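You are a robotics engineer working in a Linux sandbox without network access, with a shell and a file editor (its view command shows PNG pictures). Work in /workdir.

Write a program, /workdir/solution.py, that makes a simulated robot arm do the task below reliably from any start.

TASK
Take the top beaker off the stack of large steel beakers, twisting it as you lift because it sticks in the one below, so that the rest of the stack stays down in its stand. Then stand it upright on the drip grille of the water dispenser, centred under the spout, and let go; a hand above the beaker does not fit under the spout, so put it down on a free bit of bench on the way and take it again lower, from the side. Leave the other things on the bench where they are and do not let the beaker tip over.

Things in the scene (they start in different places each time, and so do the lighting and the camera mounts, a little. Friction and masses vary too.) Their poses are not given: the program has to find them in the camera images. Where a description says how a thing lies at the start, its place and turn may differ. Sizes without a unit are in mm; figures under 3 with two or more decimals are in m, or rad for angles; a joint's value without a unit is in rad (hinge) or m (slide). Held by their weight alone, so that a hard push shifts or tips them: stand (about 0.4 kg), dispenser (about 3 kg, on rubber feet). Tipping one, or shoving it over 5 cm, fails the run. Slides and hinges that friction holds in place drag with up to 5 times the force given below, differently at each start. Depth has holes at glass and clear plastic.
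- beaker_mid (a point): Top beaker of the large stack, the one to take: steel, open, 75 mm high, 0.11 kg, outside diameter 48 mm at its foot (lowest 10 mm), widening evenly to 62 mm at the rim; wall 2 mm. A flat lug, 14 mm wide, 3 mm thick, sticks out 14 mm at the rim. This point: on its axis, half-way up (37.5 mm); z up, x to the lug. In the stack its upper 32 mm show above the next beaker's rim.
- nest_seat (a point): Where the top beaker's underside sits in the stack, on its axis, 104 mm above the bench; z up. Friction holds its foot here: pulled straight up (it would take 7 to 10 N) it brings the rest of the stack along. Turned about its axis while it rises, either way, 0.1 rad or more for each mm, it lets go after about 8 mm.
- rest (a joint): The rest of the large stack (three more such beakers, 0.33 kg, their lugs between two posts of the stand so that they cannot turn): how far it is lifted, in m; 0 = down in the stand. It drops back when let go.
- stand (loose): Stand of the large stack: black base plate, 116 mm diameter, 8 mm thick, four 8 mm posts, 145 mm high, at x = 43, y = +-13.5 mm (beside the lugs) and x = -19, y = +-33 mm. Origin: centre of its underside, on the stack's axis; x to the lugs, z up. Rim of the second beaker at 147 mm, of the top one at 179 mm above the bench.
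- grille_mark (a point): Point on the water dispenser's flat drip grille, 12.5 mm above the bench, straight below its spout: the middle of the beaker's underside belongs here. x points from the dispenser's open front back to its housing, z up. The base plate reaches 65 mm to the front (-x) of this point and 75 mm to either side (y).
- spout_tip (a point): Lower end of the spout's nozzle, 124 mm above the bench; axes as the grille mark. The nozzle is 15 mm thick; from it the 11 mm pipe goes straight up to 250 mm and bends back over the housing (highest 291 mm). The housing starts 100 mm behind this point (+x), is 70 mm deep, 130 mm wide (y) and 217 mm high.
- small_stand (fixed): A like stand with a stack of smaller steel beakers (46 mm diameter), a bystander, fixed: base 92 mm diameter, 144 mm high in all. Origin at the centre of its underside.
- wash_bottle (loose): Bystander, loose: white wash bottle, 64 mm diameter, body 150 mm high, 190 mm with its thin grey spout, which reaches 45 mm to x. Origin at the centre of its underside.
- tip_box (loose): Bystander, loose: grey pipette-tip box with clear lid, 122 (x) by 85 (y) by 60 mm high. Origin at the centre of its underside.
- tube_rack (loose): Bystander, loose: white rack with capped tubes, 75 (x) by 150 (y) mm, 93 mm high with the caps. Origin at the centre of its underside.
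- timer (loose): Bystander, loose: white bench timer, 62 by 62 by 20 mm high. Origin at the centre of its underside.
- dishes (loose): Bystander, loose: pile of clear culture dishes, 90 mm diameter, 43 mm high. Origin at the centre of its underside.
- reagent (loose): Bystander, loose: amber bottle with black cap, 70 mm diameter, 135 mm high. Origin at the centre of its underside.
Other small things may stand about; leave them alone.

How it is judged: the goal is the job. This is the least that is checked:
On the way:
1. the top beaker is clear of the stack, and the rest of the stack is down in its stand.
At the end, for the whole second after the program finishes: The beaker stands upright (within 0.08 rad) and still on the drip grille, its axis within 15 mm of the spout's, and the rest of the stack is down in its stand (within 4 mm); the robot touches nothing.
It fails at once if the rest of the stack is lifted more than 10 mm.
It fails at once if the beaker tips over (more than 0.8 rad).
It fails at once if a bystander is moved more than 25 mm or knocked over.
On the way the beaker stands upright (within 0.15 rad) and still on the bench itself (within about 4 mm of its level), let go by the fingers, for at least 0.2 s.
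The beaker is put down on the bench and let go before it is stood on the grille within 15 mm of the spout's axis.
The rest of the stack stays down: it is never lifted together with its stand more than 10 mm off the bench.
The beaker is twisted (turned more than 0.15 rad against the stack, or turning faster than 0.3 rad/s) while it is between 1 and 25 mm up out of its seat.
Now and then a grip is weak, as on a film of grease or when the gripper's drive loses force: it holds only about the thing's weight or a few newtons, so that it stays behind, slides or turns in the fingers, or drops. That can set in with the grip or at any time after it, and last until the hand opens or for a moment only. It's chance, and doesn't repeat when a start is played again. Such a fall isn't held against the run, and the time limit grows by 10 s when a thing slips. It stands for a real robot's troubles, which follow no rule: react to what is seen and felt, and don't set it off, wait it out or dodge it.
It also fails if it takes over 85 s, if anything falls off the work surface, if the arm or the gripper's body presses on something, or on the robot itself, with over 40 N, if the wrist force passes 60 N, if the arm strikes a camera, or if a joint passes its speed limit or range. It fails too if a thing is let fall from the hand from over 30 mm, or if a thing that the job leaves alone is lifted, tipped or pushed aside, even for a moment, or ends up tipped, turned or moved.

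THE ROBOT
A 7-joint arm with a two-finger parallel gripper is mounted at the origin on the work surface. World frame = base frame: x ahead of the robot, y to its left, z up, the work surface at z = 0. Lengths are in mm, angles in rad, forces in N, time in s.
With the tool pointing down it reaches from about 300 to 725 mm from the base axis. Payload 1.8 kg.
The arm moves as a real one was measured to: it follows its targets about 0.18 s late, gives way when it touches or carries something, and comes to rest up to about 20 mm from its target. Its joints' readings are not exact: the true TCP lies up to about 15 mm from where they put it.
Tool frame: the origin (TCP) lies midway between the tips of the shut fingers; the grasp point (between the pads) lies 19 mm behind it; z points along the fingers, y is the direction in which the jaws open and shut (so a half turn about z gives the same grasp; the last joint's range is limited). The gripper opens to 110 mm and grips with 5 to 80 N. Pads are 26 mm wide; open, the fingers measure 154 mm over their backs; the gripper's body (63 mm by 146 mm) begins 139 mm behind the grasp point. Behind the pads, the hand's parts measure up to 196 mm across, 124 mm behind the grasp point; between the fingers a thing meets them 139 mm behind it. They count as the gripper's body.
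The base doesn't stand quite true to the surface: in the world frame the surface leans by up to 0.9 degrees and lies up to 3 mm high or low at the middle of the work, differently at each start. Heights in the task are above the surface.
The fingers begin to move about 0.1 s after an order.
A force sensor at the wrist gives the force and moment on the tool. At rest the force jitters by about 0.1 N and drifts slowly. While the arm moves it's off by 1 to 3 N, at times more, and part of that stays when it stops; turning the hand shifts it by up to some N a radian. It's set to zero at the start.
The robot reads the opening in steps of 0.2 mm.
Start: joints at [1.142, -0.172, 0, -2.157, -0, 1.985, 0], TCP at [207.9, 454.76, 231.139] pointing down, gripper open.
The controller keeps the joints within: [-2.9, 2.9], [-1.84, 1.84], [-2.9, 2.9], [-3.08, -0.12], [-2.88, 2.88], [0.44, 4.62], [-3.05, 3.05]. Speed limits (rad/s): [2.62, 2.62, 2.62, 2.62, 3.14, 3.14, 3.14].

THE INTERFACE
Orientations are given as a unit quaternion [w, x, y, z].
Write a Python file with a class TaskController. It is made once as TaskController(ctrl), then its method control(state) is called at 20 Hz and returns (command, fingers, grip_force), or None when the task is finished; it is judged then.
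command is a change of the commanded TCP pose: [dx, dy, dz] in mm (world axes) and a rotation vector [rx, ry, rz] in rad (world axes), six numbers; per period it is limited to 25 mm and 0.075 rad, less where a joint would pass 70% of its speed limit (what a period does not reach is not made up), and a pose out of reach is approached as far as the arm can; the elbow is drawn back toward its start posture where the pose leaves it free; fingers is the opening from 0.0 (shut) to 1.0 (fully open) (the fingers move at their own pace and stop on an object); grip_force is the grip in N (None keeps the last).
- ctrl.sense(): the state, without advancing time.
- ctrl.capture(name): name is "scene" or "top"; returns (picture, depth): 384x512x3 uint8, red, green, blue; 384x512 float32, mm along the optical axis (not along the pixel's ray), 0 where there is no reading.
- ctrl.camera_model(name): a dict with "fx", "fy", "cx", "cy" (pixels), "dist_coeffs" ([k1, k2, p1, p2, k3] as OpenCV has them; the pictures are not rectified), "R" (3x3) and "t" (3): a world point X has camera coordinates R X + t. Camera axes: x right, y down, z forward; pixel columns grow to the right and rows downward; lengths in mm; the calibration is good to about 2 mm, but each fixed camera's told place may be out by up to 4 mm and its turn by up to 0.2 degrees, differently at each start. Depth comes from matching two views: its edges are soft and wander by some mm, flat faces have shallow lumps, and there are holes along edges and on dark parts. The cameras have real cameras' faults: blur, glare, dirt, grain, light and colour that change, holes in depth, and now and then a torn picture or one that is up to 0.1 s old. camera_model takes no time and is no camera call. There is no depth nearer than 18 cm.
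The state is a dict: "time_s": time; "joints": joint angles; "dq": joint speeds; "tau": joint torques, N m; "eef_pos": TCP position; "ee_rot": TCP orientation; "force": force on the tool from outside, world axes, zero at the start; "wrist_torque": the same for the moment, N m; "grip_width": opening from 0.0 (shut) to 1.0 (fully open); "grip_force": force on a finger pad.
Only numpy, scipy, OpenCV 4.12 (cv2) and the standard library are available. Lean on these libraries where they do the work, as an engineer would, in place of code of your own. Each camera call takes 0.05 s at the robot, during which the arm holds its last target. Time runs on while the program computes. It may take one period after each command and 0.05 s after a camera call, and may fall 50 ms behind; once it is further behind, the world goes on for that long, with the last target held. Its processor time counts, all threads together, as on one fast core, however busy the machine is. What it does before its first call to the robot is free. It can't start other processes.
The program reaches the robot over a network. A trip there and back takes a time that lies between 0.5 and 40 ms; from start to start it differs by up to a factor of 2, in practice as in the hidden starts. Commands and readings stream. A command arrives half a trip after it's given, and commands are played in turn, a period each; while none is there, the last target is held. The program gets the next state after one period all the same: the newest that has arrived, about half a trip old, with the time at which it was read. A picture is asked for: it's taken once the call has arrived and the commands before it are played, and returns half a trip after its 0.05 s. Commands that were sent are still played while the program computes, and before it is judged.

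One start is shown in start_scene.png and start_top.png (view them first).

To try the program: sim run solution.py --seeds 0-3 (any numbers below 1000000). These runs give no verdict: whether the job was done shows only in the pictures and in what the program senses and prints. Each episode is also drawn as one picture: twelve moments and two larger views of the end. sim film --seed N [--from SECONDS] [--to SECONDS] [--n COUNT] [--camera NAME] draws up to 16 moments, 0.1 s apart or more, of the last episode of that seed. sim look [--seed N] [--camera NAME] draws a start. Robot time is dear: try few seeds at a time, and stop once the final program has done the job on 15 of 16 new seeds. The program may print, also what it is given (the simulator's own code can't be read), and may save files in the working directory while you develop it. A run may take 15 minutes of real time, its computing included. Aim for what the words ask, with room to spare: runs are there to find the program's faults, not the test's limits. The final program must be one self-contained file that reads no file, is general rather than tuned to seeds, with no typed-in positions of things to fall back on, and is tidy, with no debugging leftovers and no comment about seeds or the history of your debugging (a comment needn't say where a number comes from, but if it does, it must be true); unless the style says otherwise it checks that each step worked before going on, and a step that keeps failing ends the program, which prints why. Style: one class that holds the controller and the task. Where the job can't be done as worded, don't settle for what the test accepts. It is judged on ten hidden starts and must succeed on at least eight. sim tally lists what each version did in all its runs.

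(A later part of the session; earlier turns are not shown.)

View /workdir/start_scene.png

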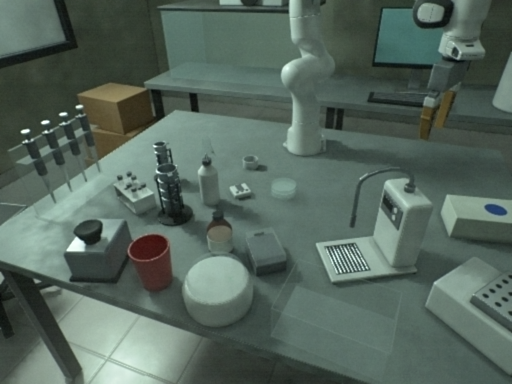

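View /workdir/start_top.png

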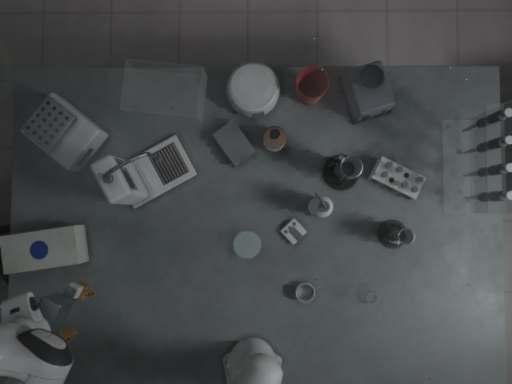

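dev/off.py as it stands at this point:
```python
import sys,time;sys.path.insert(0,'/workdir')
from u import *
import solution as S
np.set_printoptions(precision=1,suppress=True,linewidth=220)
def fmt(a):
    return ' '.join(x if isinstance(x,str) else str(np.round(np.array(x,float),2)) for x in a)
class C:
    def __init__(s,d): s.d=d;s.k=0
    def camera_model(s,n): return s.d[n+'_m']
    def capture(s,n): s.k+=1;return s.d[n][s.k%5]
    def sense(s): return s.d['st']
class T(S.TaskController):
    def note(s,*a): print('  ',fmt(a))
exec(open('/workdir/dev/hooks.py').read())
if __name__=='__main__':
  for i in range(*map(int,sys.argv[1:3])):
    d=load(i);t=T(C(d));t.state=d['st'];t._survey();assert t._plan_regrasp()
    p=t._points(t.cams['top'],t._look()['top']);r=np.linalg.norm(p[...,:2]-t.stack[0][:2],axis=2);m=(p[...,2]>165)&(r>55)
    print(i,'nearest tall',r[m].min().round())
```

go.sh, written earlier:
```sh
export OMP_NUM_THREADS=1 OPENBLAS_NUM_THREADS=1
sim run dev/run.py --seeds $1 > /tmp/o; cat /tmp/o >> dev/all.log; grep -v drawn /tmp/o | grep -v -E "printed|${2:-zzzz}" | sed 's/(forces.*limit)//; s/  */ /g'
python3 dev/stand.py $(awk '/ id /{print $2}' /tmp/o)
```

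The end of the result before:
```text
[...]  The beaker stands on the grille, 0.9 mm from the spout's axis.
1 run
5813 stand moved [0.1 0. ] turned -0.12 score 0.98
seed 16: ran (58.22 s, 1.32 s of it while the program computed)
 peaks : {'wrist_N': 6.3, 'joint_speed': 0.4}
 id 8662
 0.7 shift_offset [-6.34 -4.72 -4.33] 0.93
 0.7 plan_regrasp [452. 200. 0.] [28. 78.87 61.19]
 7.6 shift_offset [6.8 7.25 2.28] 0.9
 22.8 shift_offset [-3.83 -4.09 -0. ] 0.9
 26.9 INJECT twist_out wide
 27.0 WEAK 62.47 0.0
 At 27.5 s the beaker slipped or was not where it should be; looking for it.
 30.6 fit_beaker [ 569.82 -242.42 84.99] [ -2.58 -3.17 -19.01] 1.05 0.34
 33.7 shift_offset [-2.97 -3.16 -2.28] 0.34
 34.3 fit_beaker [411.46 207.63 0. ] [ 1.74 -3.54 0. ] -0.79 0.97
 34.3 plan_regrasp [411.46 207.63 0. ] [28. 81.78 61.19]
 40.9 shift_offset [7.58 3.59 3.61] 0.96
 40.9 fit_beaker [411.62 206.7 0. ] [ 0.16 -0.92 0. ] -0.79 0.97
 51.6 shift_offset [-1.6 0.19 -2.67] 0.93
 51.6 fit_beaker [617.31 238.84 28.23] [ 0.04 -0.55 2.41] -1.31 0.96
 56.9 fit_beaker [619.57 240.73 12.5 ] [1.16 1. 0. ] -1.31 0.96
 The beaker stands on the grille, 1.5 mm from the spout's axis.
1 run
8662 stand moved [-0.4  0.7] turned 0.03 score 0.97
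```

```bash
cd /workdir && sed -n 36,58p solution.py; sed -n 138,182p solution.py; awk 'length>120' solution.py; grep -n -i -E "seed|debug|todo|open\(" solution.py; python3 -m pyflakes solution.py 2>&1 | head
```

```bash
cd /workdir && sim run solution.py --seeds 1000-1003 | tee dev/final.log
```

```text
BEAKER_HEIGHT, SEAT_HEIGHT, REST_HEIGHT, GRILLE_HEIGHT = 75.0, 104.0, 147.0, 12.5
PIPE = np.array([(0, 0, 124), (0, 0, 250), (20, 0, 275), (68, 0, 286), (115, 0, 275), (135, 0, 250),
                 (135, 0, 217)], float)
LOW_CLEAR_THINGS = ((90, 90, 43), (85, 122, 60))    # dishes and tip box: width, length, height

# The grips and moves.
TOP_GRIP_HEIGHT = 55.0                              # fingertips above the foot
SIDE_GRIP_HEIGHT = 33.0                             # grasp point above the foot
TOP_GRIP_WIDTH, SIDE_GRIP_WIDTH = 59.0, 53.0        # openings at which the pads press on the beaker
SIDE_PITCHES = np.radians([28, 35, 42, 49, 56])     # fingers below the horizontal
SIDE_SWINGS = np.radians(np.arange(10, 101, 7.5))   # fingers turned from pointing away from the base
TOP_GRIP_FORCE, SIDE_GRIP_FORCE = 35.0, 10.0        # a hard grip on the taper would wedge the beaker upward
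OPENING, FULL_GRIP_FORCE = 90.0, 80.0
STAND_OFF = 90.0                                    # length of the open fingers' approach from the side
ENTRY = 65.0                                        # length of the beaker's level approach to the spout
CARRY_HEIGHT = 30.0                                 # foot above the bench on the way to the spout
TWIST_SWING, TWIST_RATE = 0.4, 1.3                  # amplitude and peak rate of the twisting
TWIST_SPEED, TWIST_RISE = 4.0, 28.0                 # rate and height of the lift meanwhile
MOST_DRAG = 7.5                                     # farthest the beaker is lifted before it has let go
CENTRED = 9.0                                       # farthest the beaker may be seen from the spout's axis
ATTEMPTS = 4

# The obstacle map and the cameras.
        yield from self._settle(4.0)
        self._calibrate_hand(self._look(["scene"]))
        yield from self._move(grip_pos + 33 * UP, rot)
        yield from self._settle(2.5)
        yield from self._move(grip_pos, rot, speed=45)
        yield from self._settle(1.2)
        if not (yield from self._grasp(TOP_GRIP_WIDTH, TOP_GRIP_FORCE)):
            return False
        if self._in_stack() and not (yield from self._twist_out()):
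            return False

        # The readings' error at the spot lies between those measured here and at the lookout.
        here, there = (np.linalg.norm((pos - self.spot) * NO_Z) for pos in (self.ref_pos, self.lookout[0]))
        self._shift_offset((self.lookout_offset - self.offset) * NO_Z * here / (here + there))
        pos = self.spot + (TOP_GRIP_HEIGHT + 20) * UP
        rot, joints = self._top_pose(pos, self._heading(self.pick[0]), wrist=0.5 * self.state["joints"][6])
        if not (yield from self._while(self._keep_hold, self._travel(pos, rot, joints))):
            return False
        if not (yield from self._set_down(0.0)):
            return False
        self.beaker = (self.spot, rot)
        yield from self._move(self.ref_pos * NO_Z + (BEAKER_HEIGHT + 35) * UP, speed=70)
        return True

    def _twist_out(self):
        """Twist the beaker loose and out of its seat, and lift it clear of the stack.

        The stand turns on the bench about as easily as the beaker does in its seat. So the first twist
        is made while pressing down, and the lift twists to and fro, which leaves the stand much as it was.
        """
        start, rest = self.ref_pos, (yield from self._mean_force())
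        while self.state["force"][2] - rest[2] < 3.5 and self.ref_pos[2] > start[2] - 16:
            yield from self._step(self.ref_pos - 1.2 * UP, self.ref_rot, NO_Z)
        loosen = self._yaw(np.copysign(TWIST_SWING, self.state["joints"][6]))
        yield from self._move(self.ref_pos, loosen @ self.ref_rot, gain=NO_Z)
        yield from self._hold(0.15, NO_Z)
        yield from self._move(start + 3 * UP, speed=50, gain=NO_Z)

        # The pull falls sharply when the seat lets go. Until then the rest may be coming along, so the
        # hand rises only so far under load, and then twists on the spot.
        middle, last = self.ref_rot, 0.0
        self.beaker = (self.beaker[0], middle)
        pull = most = dragged = waited = 0.0
        for time in np.arange(PERIOD, 14, PERIOD):
            risen = self._pose()[0][2] - start[2]
```

```text
seed 1000: ran (54.82 s, 0.88 s of it while the program computed)
  peaks (forces smoothed over 0.04 s; joint_speed as a share of its limit): {'wrist_N': 7.99, 'joint_speed': 0.4}
  printed:
    The beaker stands on the grille, 1.9 mm from the spout's axis.
seed 1001: ran (44.3 s, 1.22 s of it while the program computed)
  peaks (forces smoothed over 0.04 s; joint_speed as a share of its limit): {'wrist_N': 5.68, 'joint_speed': 0.4}
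  printed:
    Stopped at 43.0 s: found no clear route.
seed 1002: ran (60.09 s, 0.97 s of it while the program computed)
  peaks (forces smoothed over 0.04 s; joint_speed as a share of its limit): {'wrist_N': 6.75, 'joint_speed': 0.42}
  printed:
    The beaker stands on the grille, 2.4 mm from the spout's axis.
seed 1003: ran (53.61 s, 1.02 s of it while the program computed)
  peaks (forces smoothed over 0.04 s; joint_speed as a share of its limit): {'wrist_N': 4.65, 'joint_speed': 0.4}
  printed:
    The beaker stands on the grille, 2.2 mm from the spout's axis.
seed 1000 drawn, picture: /workdir/pics/film_85_1000.png
seed 1001 drawn, picture: /workdir/pics/film_85_1001.png
seed 1002 drawn, picture: /workdir/pics/film_85_1002.png
seed 1003 drawn, picture: /workdir/pics/film_85_1003.png
4 run
```

View /workdir/pics/film_85_1001.png

```bash
cd /workdir && cat dev/grab.py dev/u.py; bash dev/go.sh 1001
```

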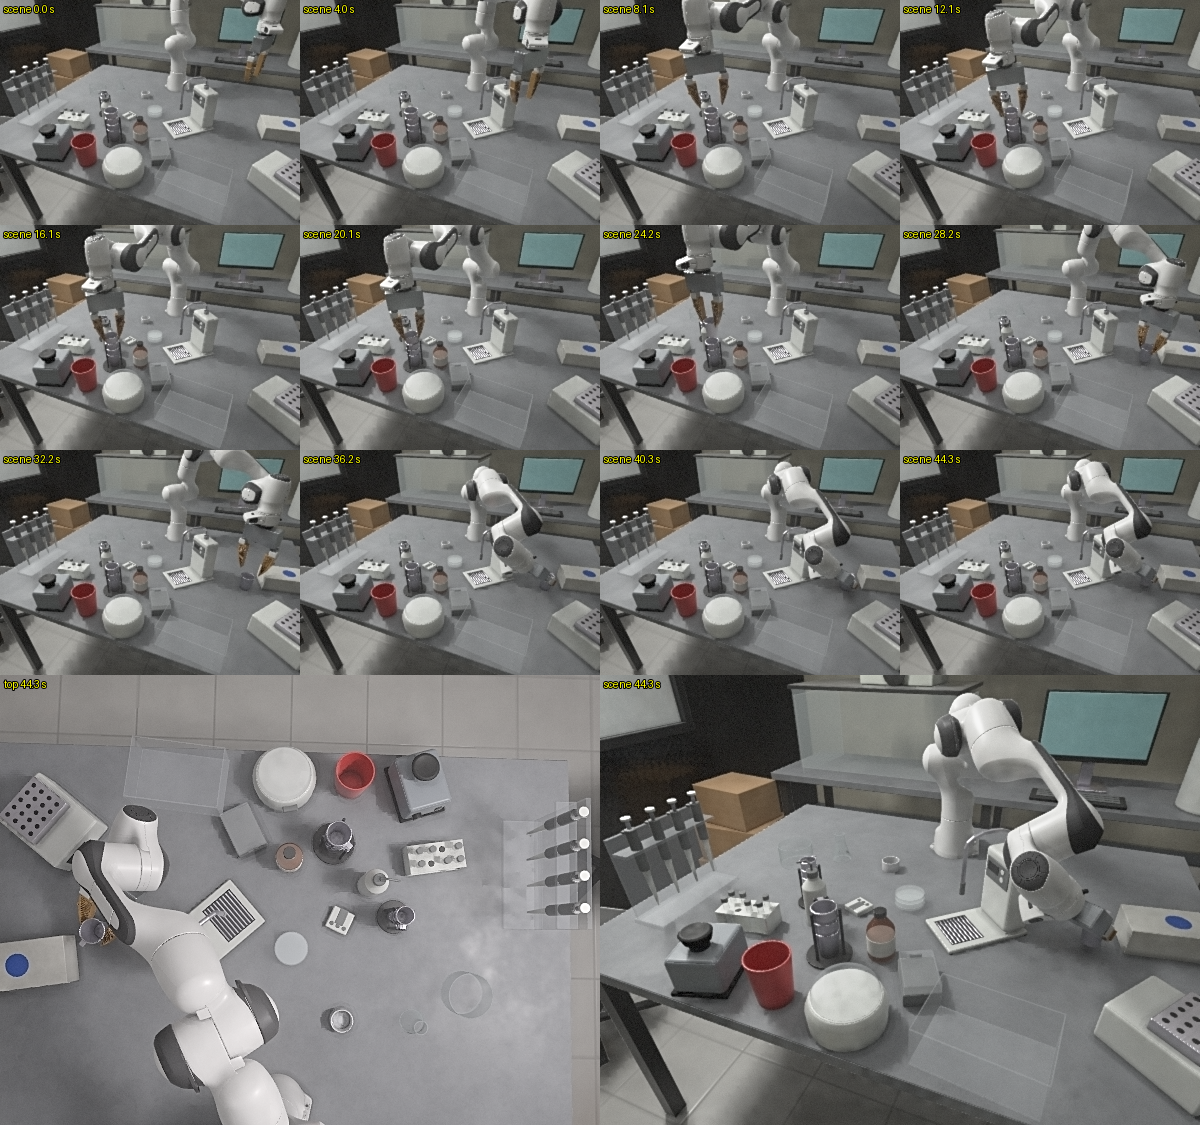

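```text
import numpy as np, pickle, os, time
class TaskController:
    def __init__(s, ctrl):
        s.c=ctrl
    def control(s, st):
        d={'st':st}
        for n in ('scene','top'):
            d[n]=[s.c.capture(n) for _ in range(5)]
            d[n+'_m']=s.c.camera_model(n)
        d['st2']=s.c.sense()
        k=len([f for f in os.listdir('/workdir/data') if f.startswith('g')])
        pickle.dump(d,open('/workdir/data/g%d.pkl'%os.getpid(),'wb'))
        print('pid',os.getpid())
        return None
import pickle,numpy as np,cv2,warnings
warnings.filterwarnings('ignore')
def load(i): return pickle.load(open(f'/workdir/data/s{i}.pkl','rb'))
def rays(m):
    u,v=np.meshgrid(np.arange(512.),np.arange(384.))
    K=np.array([[m['fx'],0,m['cx']],[0,m['fy'],m['cy']],[0,0,1]])
    p=cv2.undistortPoints(np.stack([u,v],-1).reshape(-1,1,2),K,m['dist_coeffs']).reshape(384,512,2)
    return np.dstack([p,np.ones((384,512))])
def cloud(m,d): return (rays(m)*d[...,None]-m['t'])@m['R']
def med(fr):
    a=np.array([f[1] for f in fr]);a[a==0]=np.nan
    return np.nanmedian(a,0)
def col(z,lo,hi):
    im=cv2.applyColorMap(np.clip(np.nan_to_num((z-lo)/(hi-lo))*255,0,255).astype(np.uint8),cv2.COLORMAP_TURBO);im[np.isnan(z)]=0;return im
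def proj(m,P):
    K=np.array([[m['fx'],0,m['cx']],[0,m['fy'],m['cy']],[0,0,1]])
    return cv2.projectPoints(np.asarray(P,float).reshape(-1,3),cv2.Rodrigues(m['R'])[0],m['t'],K,m['dist_coeffs'])[0][:,0]
from scipy.spatial.transform import Rotation as Rot
A=[0,0,0,82.5,-82.5,0,88];Dd=[333,0,316,0,384,0,107];AL=np.array([0,-1,1,1,-1,1,1])*np.pi/2
def fk(q):
    T=np.eye(4)
    for a,d,al,t in zip(A,Dd,AL,q):
        c,s,ca,sa=np.cos(t),np.sin(t),np.cos(al),np.sin(al)
        T=T@np.array([[c,-s,0,a],[s*ca,c*ca,-sa,-sa*d],[s*sa,c*sa,ca,ca*d],[0,0,0,1]])
    return T
def qR(q): return Rot.from_quat(q,scalar_first=True).as_matrix()
seed 1001: ran (53.88 s, 0.75 s of it while the program computed)
 peaks : {'wrist_N': 5.67, 'joint_speed': 0.42}
 id 20007
 0.7 find_dispenser [492.14 137.09 0. ] 2.31 0.98
 0.7 find_stack [ 695.39 -142.34 0. ] -2.51 1.0
 0.7 shift_offset [-7.79 -3.49 0.63] 0.95
 0.7 plan_regrasp [308. 80. 0.] [ 35. 114.56 85.6 ]
 0.7 route 224.89 4.35
 7.3 shift_offset [ 8.13 6.6 -3. ] 0.95
 22.8 shift_offset [-4.37 -3.55 0. ] 0.95
 22.8 route 235.0 3.5
 30.4 route 130.0 2.25
 34.6 shift_offset [8.64 4. 4.15] 0.96
 34.6 fit_beaker [306.48 83.89 0. ] [-1.52 3.89 0. ] 2.09 0.96
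 41.6 route 52.89 1.55
 42.9 WEAK 53.51 10.83
 44.0 WEAK 52.76 9.98
 45.0 WEAK 52.76 9.98
 45.9 shift_offset [-3.41 -0.95 0.73] 0.93
 45.9 fit_beaker [488.63 136.8 32.77] [1.27 1.3 1.68] 1.31 0.92
 46.1 WEAK 52.76 9.98
 47.1 WEAK 52.76 9.98
 48.2 WEAK 52.76 9.98
 49.2 WEAK 52.76 9.93
 52.6 fit_beaker [492.24 137.42 12.5 ] [0.77 0.18 0. ] 1.57 0.95
 The beaker stands on the grille, 0.8 mm from the spout's axis.
1 run
20007 stand moved [-3.   0.9] turned 0.09 score 0.99
```

```bash
cd /workdir && export OMP_NUM_THREADS=1 OPENBLAS_NUM_THREADS=1; sim run dev/grab.py --seeds 48-87,1001 > /tmp/g; python3 - <<'E'
import re,os
t=open('/tmp/g').read()
for s,p in re.findall(r'seed (\d+): ran.*?pid (\d+)',t,re.S): os.rename(f'/workdir/data/g{p}.pkl',f'/workdir/data/s{88 if s=="1001" else s}.pkl')
E
cat > dev/chain.py <<'E'
from off import *
UP=S.UP
class Q(S.TaskController): pass
def put(t,pos,rot,q):
    q=t._solve(pos[None],rot[None],q[None],6)[0][0];t.ref_pos,t.ref_rot=pos,rot;t.state=dict(t.state,joints=q)
def chain(i,sub=None):
    d=load(i)
    if sub is not None:
        d=dict(d)
        for n in('top','scene'): d[n]=[d[n][k] for k in sub]
    t=Q(C(d));t.state=d['st'];t._survey();t0=time.process_time()
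    if not t._plan_regrasp(): return 'NO PLAN'
    o='%s disp %s %.1f spot %s %s cpu %.2f'%(i,t.dispenser[0][:2].round(),t._heading(t.dispenser[1]),t.spot[:2],np.degrees([np.arcsin(-t.dock[0][2,2]),t._heading(t.pick[0]),t._heading(t.dock[0])]).round(),time.process_time()-t0)
    def go(*a,avoid=None):
        nonlocal o
        p,_=t._route(*a,avoid);o+=' | %3.0f %.1f'%(p[:,2].max(),len(p)*.05)
    try:
        foot,lug=t.beaker;g=foot+55*UP;rot,q=t._top_pose(g,t._heading(lug),0.);t.opening=90
        go(g+55*UP,rot,q,avoid=foot);put(t,g*S.NO_Z+235*UP,rot,q);t.held=58
        pos=t.spot+75*UP;rot,q=t._top_pose(pos,t._heading(t.pick[0]),.5*t.state['joints'][6]);go(pos,rot,q)
        put(t,t.spot+110*UP,rot,q);t.held=None
        rot,q=t.pick;go(t._side_grip(t.spot,rot)-90*rot[:,2],rot,q,avoid=t.spot)
        put(t,t._side_grip(t.spot+30*UP,rot),rot,q);t.held=53
        rot,q=t.dock;go(t._side_grip(t.dispenser[0]+30*UP,rot)-65*t._yaw(t._heading(rot))[:,0],rot,q)
    except RuntimeError as e: o+=' FAIL %s'%e
    return o
if __name__=='__main__':
  for i in range(*map(int,sys.argv[1:3])):
    for sub in ([None] if len(sys.argv)<4 else [[k]*5 for k in range(5)]):
        try: print(chain(i,sub))
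        except RuntimeError as e: print(i,'FAIL',e)
E
nproc; python3 dev/chain.py 0 89 > /tmp/c0; cat /tmp/c0; python3 dev/chain.py 88 89 x
```

```text
1
0 disp [492. 317.] 1.7 spot [332. 296.] [28. 97. 73.] cpu 0.09 | 299 4.0 | 235 3.2 | 150 3.2 |  54 1.5
1 disp [504. 197.] 2.4 spot [260. 176.] [ 28. 119.  61.] cpu 0.16 | 326 4.5 | 235 3.9 | 130 4.2 |  54 1.8
2 disp [530. 324.] 1.8 spot [380. 296.] [28. 93. 64.] cpu 0.05 | 223 4.4 | 235 4.2 | 130 4.2 |  54 1.4
3 disp [587. 263.] 1.8 spot [356. 368.] [ 28. 101.  57.] cpu 0.10 | 272 4.5 | 255 4.2 | 130 4.2 |  54 1.9
4 disp [537. 203.] 1.8 spot [380. 176.] [ 56. 125.  91.] cpu 0.15 | 341 5.2 | 235 3.2 | 110 3.9 |  47 1.5
5 disp [548. 369.] 1.9 spot [404. 296.] [28. 91. 66.] cpu 0.12 | 220 5.1 | 235 4.7 | 130 4.2 |  54 1.4
6 disp [544. 193.] 1.9 spot [284. 344.] [ 28. 105.  52.] cpu 0.16 | 320 6.0 | 295 5.9 | 130 4.2 |  54 2.1
7 disp [462. 306.] 1.9 spot [236. 344.] [ 28. 126.  81.] cpu 0.12 | 322 5.2 | 355 5.7 | 150 2.9 |  54 1.9
8 disp [572. 303.] 2.3 spot [428. 200.] [28. 80. 60.] cpu 0.19 | 246 5.0 | 275 4.5 | 130 4.2 |  54 1.4
9 disp [533. 293.] 2.2 spot [404. 200.] [28. 96. 84.] cpu 0.13 | 267 5.0 | 235 4.0 | 130 4.2 |  54 1.4
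10 disp [608. 289.] 1.8 spot [452. 248.] [49. 84. 95.] cpu 0.25 | 239 3.2 | 235 3.5 | 130 4.2 |  49 1.6
11 disp [407. 312.] 1.7 spot [236. 272.] [ 28. 134. 107.] cpu 0.24 | 313 5.1 | 235 4.2 | 150 2.9 |  54 1.6
12 disp [490. 209.] 1.8 spot [332. 176.] [ 35. 113.  71.] cpu 0.15 | 332 5.0 | 235 3.3 | 130 4.2 |  52 1.6
13 disp [495. 284.] 1.9 spot [308. 224.] [ 28. 106.  77.] cpu 0.12 | 320 4.9 | 235 3.6 | 130 4.2 |  54 1.6
14 disp [611. 367.] 2.3 spot [428. 272.] [28. 87. 71.] cpu 0.12 | 231 4.4 | 255 4.4 | 150 3.1 |  54 1.6
15 disp [556. 241.] 1.7 spot [380. 224.] [ 35. 101.  48.] cpu 0.22 | 246 4.5 | 235 3.9 | 130 4.2 |  52 1.8
16 disp [618. 240.] 1.9 spot [452. 200.] [28. 79. 61.] cpu 0.13 | 227 4.4 | 235 3.6 | 130 4.2 |  54 1.4
17 disp [624. 222.] 2.0 spot [452. 176.] [35. 76. 52.] cpu 0.17 | 220 4.2 | 235 3.6 | 130 4.2 |  52 1.5
18 disp [605. 221.] 1.8 spot [452. 176.] [35. 76. 53.] cpu 0.15 | 229 4.7 | 235 4.0 | 130 4.2 |  52 1.4
19 disp [457. 327.] 1.7 spot [308. 272.] [ 28. 111.  83.] cpu 0.06 | 286 5.5 | 235 4.8 | 130 4.2 |  54 1.5
20 disp [521. 206.] 2.1 spot [284. 224.] [ 28. 123.  69.] cpu 0.15 | 252 4.4 | 235 4.1 | 130 4.2 |  54 1.8
21 disp [451. 136.] 1.8 spot [284. 128.] [ 28. 109.  87.] cpu 0.14 | 324 5.9 | 275 4.5 | 150 2.9 |  54 1.5
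22 disp [611. 336.] 2.2 spot [404. 296.] [28. 91. 76.] cpu 0.19 | 246 4.9 | 255 4.6 | 130 4.2 |  54 1.6
23 disp [518. 223.] 1.8 spot [308. 224.] [ 28. 106.  78.] cpu 0.11 | 330 5.9 | 235 4.4 | 150 3.0 |  54 1.7
24 disp [456. 299.] 2.1 spot [308. 224.] [ 28. 106.  88.] cpu 0.07 | 342 5.7 | 235 4.1 | 130 4.2 |  54 1.5
25 disp [440. 313.] 2.0 spot [308. 224.] [ 28. 106.  83.] cpu 0.07 | 343 5.4 | 235 3.9 | 150 3.0 |  54 1.4
26 disp [597. 236.] 2.2 spot [332. 248.] [ 28. 107.  54.] cpu 0.21 | 269 5.1 | 235 4.4 | 150 2.9 |  54 1.9
27 disp [581. 346.] 1.9 spot [548. 176.] [28. 73. 86.] cpu 0.12 | 225 4.4 | 235 3.3 | 150 3.0 |  54 1.3
28 disp [585. 276.] 1.7 spot [356. 344.] [28. 99. 50.] cpu 0.13 | 246 3.5 | 235 3.3 | 130 4.2 |  54 1.8
29 disp [534. 237.] 1.9 spot [308. 224.] [ 28. 106.  64.] cpu 0.12 | 335 5.8 | 235 4.4 | 150 3.0 |  54 1.7
30 disp [588. 279.] 2.1 spot [404. 224.] [28. 84. 50.] cpu 0.13 | 235 4.5 | 275 4.2 | 130 4.2 |  54 1.6
31 disp [500. 285.] 2.0 spot [308. 248.] [ 28. 109.  47.] cpu 0.39 | 329 4.7 | 235 3.5 | 130 4.2 |  54 2.1
32 disp [521. 311.] 1.9 spot [380. 248.] [28. 88. 63.] cpu 0.23 | 228 4.2 | 235 3.8 | 130 4.2 |  54 1.4
33 disp [464. 307.] 1.9 spot [308. 248.] [ 28. 109.  81.] cpu 0.27 | 325 5.7 | 235 4.4 | 130 4.2 |  54 1.5
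34 disp [442. 229.] 2.2 spot [260. 176.] [ 28. 119.  90.] cpu 0.22 | 325 5.5 | 235 4.1 | 150 2.9 |  54 1.6
35 disp [571. 343.] 2.4 spot [452. 224.] [28. 81. 86.] cpu 0.21 | 241 4.5 | 235 3.9 | 130 4.2 |  54 1.4
36 disp [518. 236.] 2.0 spot [356. 176.] [28. 96. 72.] cpu 0.12 | 324 5.1 | 235 4.0 | 130 4.2 |  54 1.5
37 disp [492. 230.] 2.2 spot [260. 176.] [ 28. 119.  80.] cpu 0.22 | 332 5.6 | 275 4.6 | 130 4.2 |  54 1.7
38 disp [496. 166.] 2.1 spot [260. 176.] [ 28. 119.  73.] cpu 0.20 | 337 5.9 | 235 4.5 | 130 4.2 |  54 1.8
39 disp [508. 296.] 1.9 spot [332. 248.] [ 28. 107.  70.] cpu 0.26 | 225 3.9 | 235 3.6 | 150 2.9 |  54 1.6
40 disp [469. 242.] 1.7 spot [308. 224.] [ 28. 106.  75.] cpu 0.25 | 322 5.5 | 235 4.2 | 150 3.0 |  54 1.5
41 disp [575. 358.] 2.3 spot [404. 272.] [28. 89. 72.] cpu 0.27 | 232 4.0 | 235 3.7 | 130 4.2 |  54 1.5
42 disp [515. 128.] 2.2 spot [284. 128.] [ 35. 124.  69.] cpu 0.56 | 323 5.0 | 235 3.4 | 130 2.4 |  52 1.8
43 disp [565. 251.] 2.3 spot [308. 248.] [ 28. 109.  56.] cpu 0.42 | 327 5.9 | 235 4.5 | 150 2.9 |  54 1.9
44 disp [524. 224.] 2.4 spot [260. 200.] [ 28. 123.  71.] cpu 0.33 | 318 5.4 | 255 4.3 | 150 2.9 |  54 1.9
45 disp [545. 368.] 2.3 spot [428. 248.] [28. 85. 82.] cpu 0.13 | 225 4.6 | 255 4.2 | 130 4.2 |  54 1.3
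46 disp [511. 124.] 2.1 spot [308.  56.] [ 28. 110.  76.] cpu 0.12 | 272 5.0 | 235 3.4 | 150 2.8 |  54 1.6
47 disp [561. 316.] 1.8 spot [404. 272.] [28. 89. 62.] cpu 0.11 | 267 5.1 | 235 4.1 | 130 4.2 |  54 1.5
48 disp [542. 364.] 2.2 spot [404. 272.] [28. 89. 96.] cpu 0.12 | 234 4.0 | 235 3.7 | 130 4.2 |  54 1.5
49 disp [552. 262.] 2.3 spot [284. 224.] [ 28. 108.  58.] cpu 0.38 | 321 4.4 | 235 3.3 | 150 3.0 |  54 2.0
50 disp [518. 258.] 2.4 spot [260. 224.] [ 28. 126.  81.] cpu 0.40 | 324 5.5 | 235 4.2 | 130 4.2 |  54 1.9
51 disp [530. 121.] 1.9 spot [212. 248.] [ 28. 134.  68.] cpu 0.24 | 313 5.2 | 235 4.2 | 150 2.9 | 254 4.4
52 disp [551. 193.] 1.7 spot [332. 224.] [ 28. 104.  59.] cpu 0.12 | 326 5.3 | 235 3.8 | 130 4.2 |  54 1.7
53 disp [538. 192.] 2.4 spot [356. 104.] [28. 86. 52.] cpu 0.15 | 343 5.3 | 235 3.3 | 150 3.0 |  54 1.7
54 disp [502. 333.] 2.1 spot [284. 320.] [ 28. 133.  96.] cpu 0.13 | 242 4.6 | 235 4.5 | 150 2.8 |  54 1.8
55 disp [511. 193.] 1.9 spot [332. 176.] [ 28. 113.  76.] cpu 0.13 | 305 5.4 | 275 4.5 | 130 4.2 |  54 1.6
56 disp [628. 314.] 2.2 spot [500. 224.] [28. 79. 74.] cpu 0.08 | 250 4.7 | 235 4.1 | 130 4.2 |  54 1.3
57 disp [633. 266.] 1.9 spot [404. 296.] [28. 91. 40.] cpu 0.41 | 229 4.3 | 235 4.6 | 130 4.2 |  54 1.9
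58 disp [442. 179.] 1.8 spot [260. 176.] [ 28. 119.  92.] cpu 0.26 | 303 5.6 | 315 5.1 | 150 2.9 |  54 1.6
59 disp [500. 278.] 2.0 spot [332. 224.] [ 28. 104.  77.] cpu 0.12 | 252 5.2 | 255 4.8 | 130 4.2 |  54 1.5
60 disp [536. 294.] 2.4 spot [236. 320.] [ 28. 124.  91.] cpu 0.26 | 308 5.4 | 255 5.1 | 130 4.2 | 254 4.0
61 disp [482. 186.] 2.2 spot [260. 176.] [ 28. 119.  84.] cpu 0.21 | 333 5.4 | 235 4.1 | 130 4.2 |  54 1.8
62 disp [475. 272.] 1.9 spot [332. 200.] [ 28. 101.  77.] cpu 0.08 | 317 5.5 | 255 4.4 | 130 4.2 |  54 1.4
63 disp [528. 194.] 2.1 spot [260. 272.] [ 28. 116.  60.] cpu 0.43 | 323 5.9 | 355 6.1 | 150 3.0 |  54 2.0
64 disp [648. 296.] 1.9 spot [500. 224.] [35. 79. 35.] cpu 0.31 | 222 4.8 | 235 4.1 | 130 4.2 |  52 2.0
65 disp [462. 342.] 1.9 spot [308. 296.] [ 28. 114.  92.] cpu 0.13 | 228 4.1 | 235 4.1 | 130 4.2 |  54 1.5
66 disp [503. 324.] 2.1 spot [380. 224.] [ 42. 131. 118.] cpu 0.44 | 243 4.5 | 235 3.9 | 130 2.1 |  50 1.5
67 disp [433. 150.] 1.9 spot [308. -88.] [35. 69. 89.] cpu 0.30 | 285 4.9 | 235 2.8 | 150 2.7 |  92 2.1
68 disp [591. 394.] 2.1 spot [380. 344.] [ 28. 142.  89.] cpu 0.12 | 229 4.0 | 235 4.0 | 130 4.4 |  54 1.8
69 disp [566. 310.] 2.2 spot [452. 200.] [35. 79. 61.] cpu 0.16 | 266 4.1 | 235 3.4 | 130 4.2 |  52 1.4
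70 disp [550. 172.] 2.4 spot [284. 152.] [ 28. 113.  65.] cpu 0.27 | 331 5.6 | 235 3.9 | 130 4.2 |  74 2.1
71 disp [527. 301.] 2.2 spot [380. 224.] [ 28. 101.  85.] cpu 0.12 | 319 6.1 | 235 4.5 | 150 2.9 |  54 1.4
72 disp [484. 334.] 2.3 spot [260. 296.] [ 28. 119.  90.] cpu 0.26 | 248 4.1 | 235 4.0 | 130 4.2 |  54 1.7
73 disp [504. 205.] 2.4 spot [308. 104.] [ 28. 104.  92.] cpu 0.24 | 332 6.2 | 275 4.5 | 150 2.9 |  54 1.6
74 disp [492. 252.] 2.2 spot [260. 176.] [ 28. 119.  97.] cpu 0.21 | 335 5.7 | 235 4.4 | 150 2.9 |  54 1.8
75 disp [597. 161.] 2.2 spot [332. 176.] [ 35. 113.  48.] cpu 0.33 | 325 5.2 | 255 3.7 | 130 4.2 |  92 2.5
76 disp [630. 337.] 2.2 spot [380. 344.] [28. 97. 76.] cpu 0.24 | 230 4.7 | 275 5.0 | 130 4.2 |  54 1.8
77 disp [568. 350.] 1.9 spot [332. 392.] [ 28. 105.  72.] cpu 0.14 | 230 3.5 | 235 3.6 | 130 4.2 |  54 1.8
78 disp [533. 296.] 2.3 spot [380. 200.] [35. 98. 84.] cpu 0.40 | 322 5.1 | 235 4.0 | 130 4.2 |  52 1.5
79 disp [423. 131.] 2.0 spot [596. 272.] [35. 80. 87.] cpu 0.22 | 252 3.9 | 235 3.1 | 130 4.2 | 312 4.5
80 disp [471. 327.] 2.1 spot [332. 248.] [ 28. 107.  82.] cpu 0.14 | 330 5.0 | 235 3.7 | 150 2.9 |  54 1.4
81 disp [462. 287.] 2.1 spot [332. 200.] [ 28. 101.  79.] cpu 0.27 | 334 6.1 | 235 4.3 | 130 4.2 |  54 1.4
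82 disp [511. 186.] 2.4 spot [332. -64.] [28. 59. 82.] cpu 0.37 | 337 5.2 | 235 2.8 | 150 3.0 | 114 2.6
83 disp [502. 253.] 1.9 spot [284. 248.] [ 28. 111.  67.] cpu 0.14 | 325 5.1 | 235 4.0 | 130 4.2 |  54 1.7
84 disp [504. 330.] 2.3 spot [284. 272.] [ 28. 114.  88.] cpu 0.21 | 261 4.9 | 235 4.5 | 130 4.2 |  54 1.7
85 disp [605. 328.] 2.0 spot [356. 368.] [ 28. 101.  76.] cpu 0.12 | 223 4.5 | 235 4.5 | 130 4.2 |  54 1.8
86 disp [570. 242.] 2.0 spot [308. 344.] [ 28. 103.  40.] cpu 0.16 | 326 5.6 | 375 6.0 | 130 4.2 |  54 2.0
87 disp [551. 289.] 2.1 spot [380. 224.] [ 28. 101.  75.] cpu 0.12 | 236 4.3 | 235 3.7 | 130 4.2 |  54 1.5
88 disp [491. 138.] 2.3 spot [524. 392.] [ 42. 137.  86.] cpu 0.53 | 225 4.4 | 235 3.8 | 110 4.0 FAIL found no clear route
88 disp [492. 138.] 2.3 spot [452. 464.] [ 42. 146.  86.] cpu 0.59 | 224 4.4 | 235 4.2 | 110 4.0 FAIL found no clear route
88 disp [491. 137.] 2.3 spot [308.  80.] [ 35. 115.  86.] cpu 0.57 | 225 4.4 | 235 3.5 | 130 4.2 |  52 1.6
88 disp [491. 138.] 2.3 spot [452. 464.] [ 42. 146.  86.] cpu 0.53 | 225 4.4 | 235 4.2 | 110 4.0 FAIL found no clear route
88 disp [492. 138.] 2.3 spot [452. 440.] [ 35. 144.  78.] cpu 0.41 | 226 4.4 | 235 4.2 | 130 4.4 FAIL found no clear route
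88 disp [490. 138.] 2.3 spot [524. 392.] [ 42. 137.  86.] cpu 0.27 | 225 4.4 | 235 3.8 | 110 4.0 FAIL found no clear route
```

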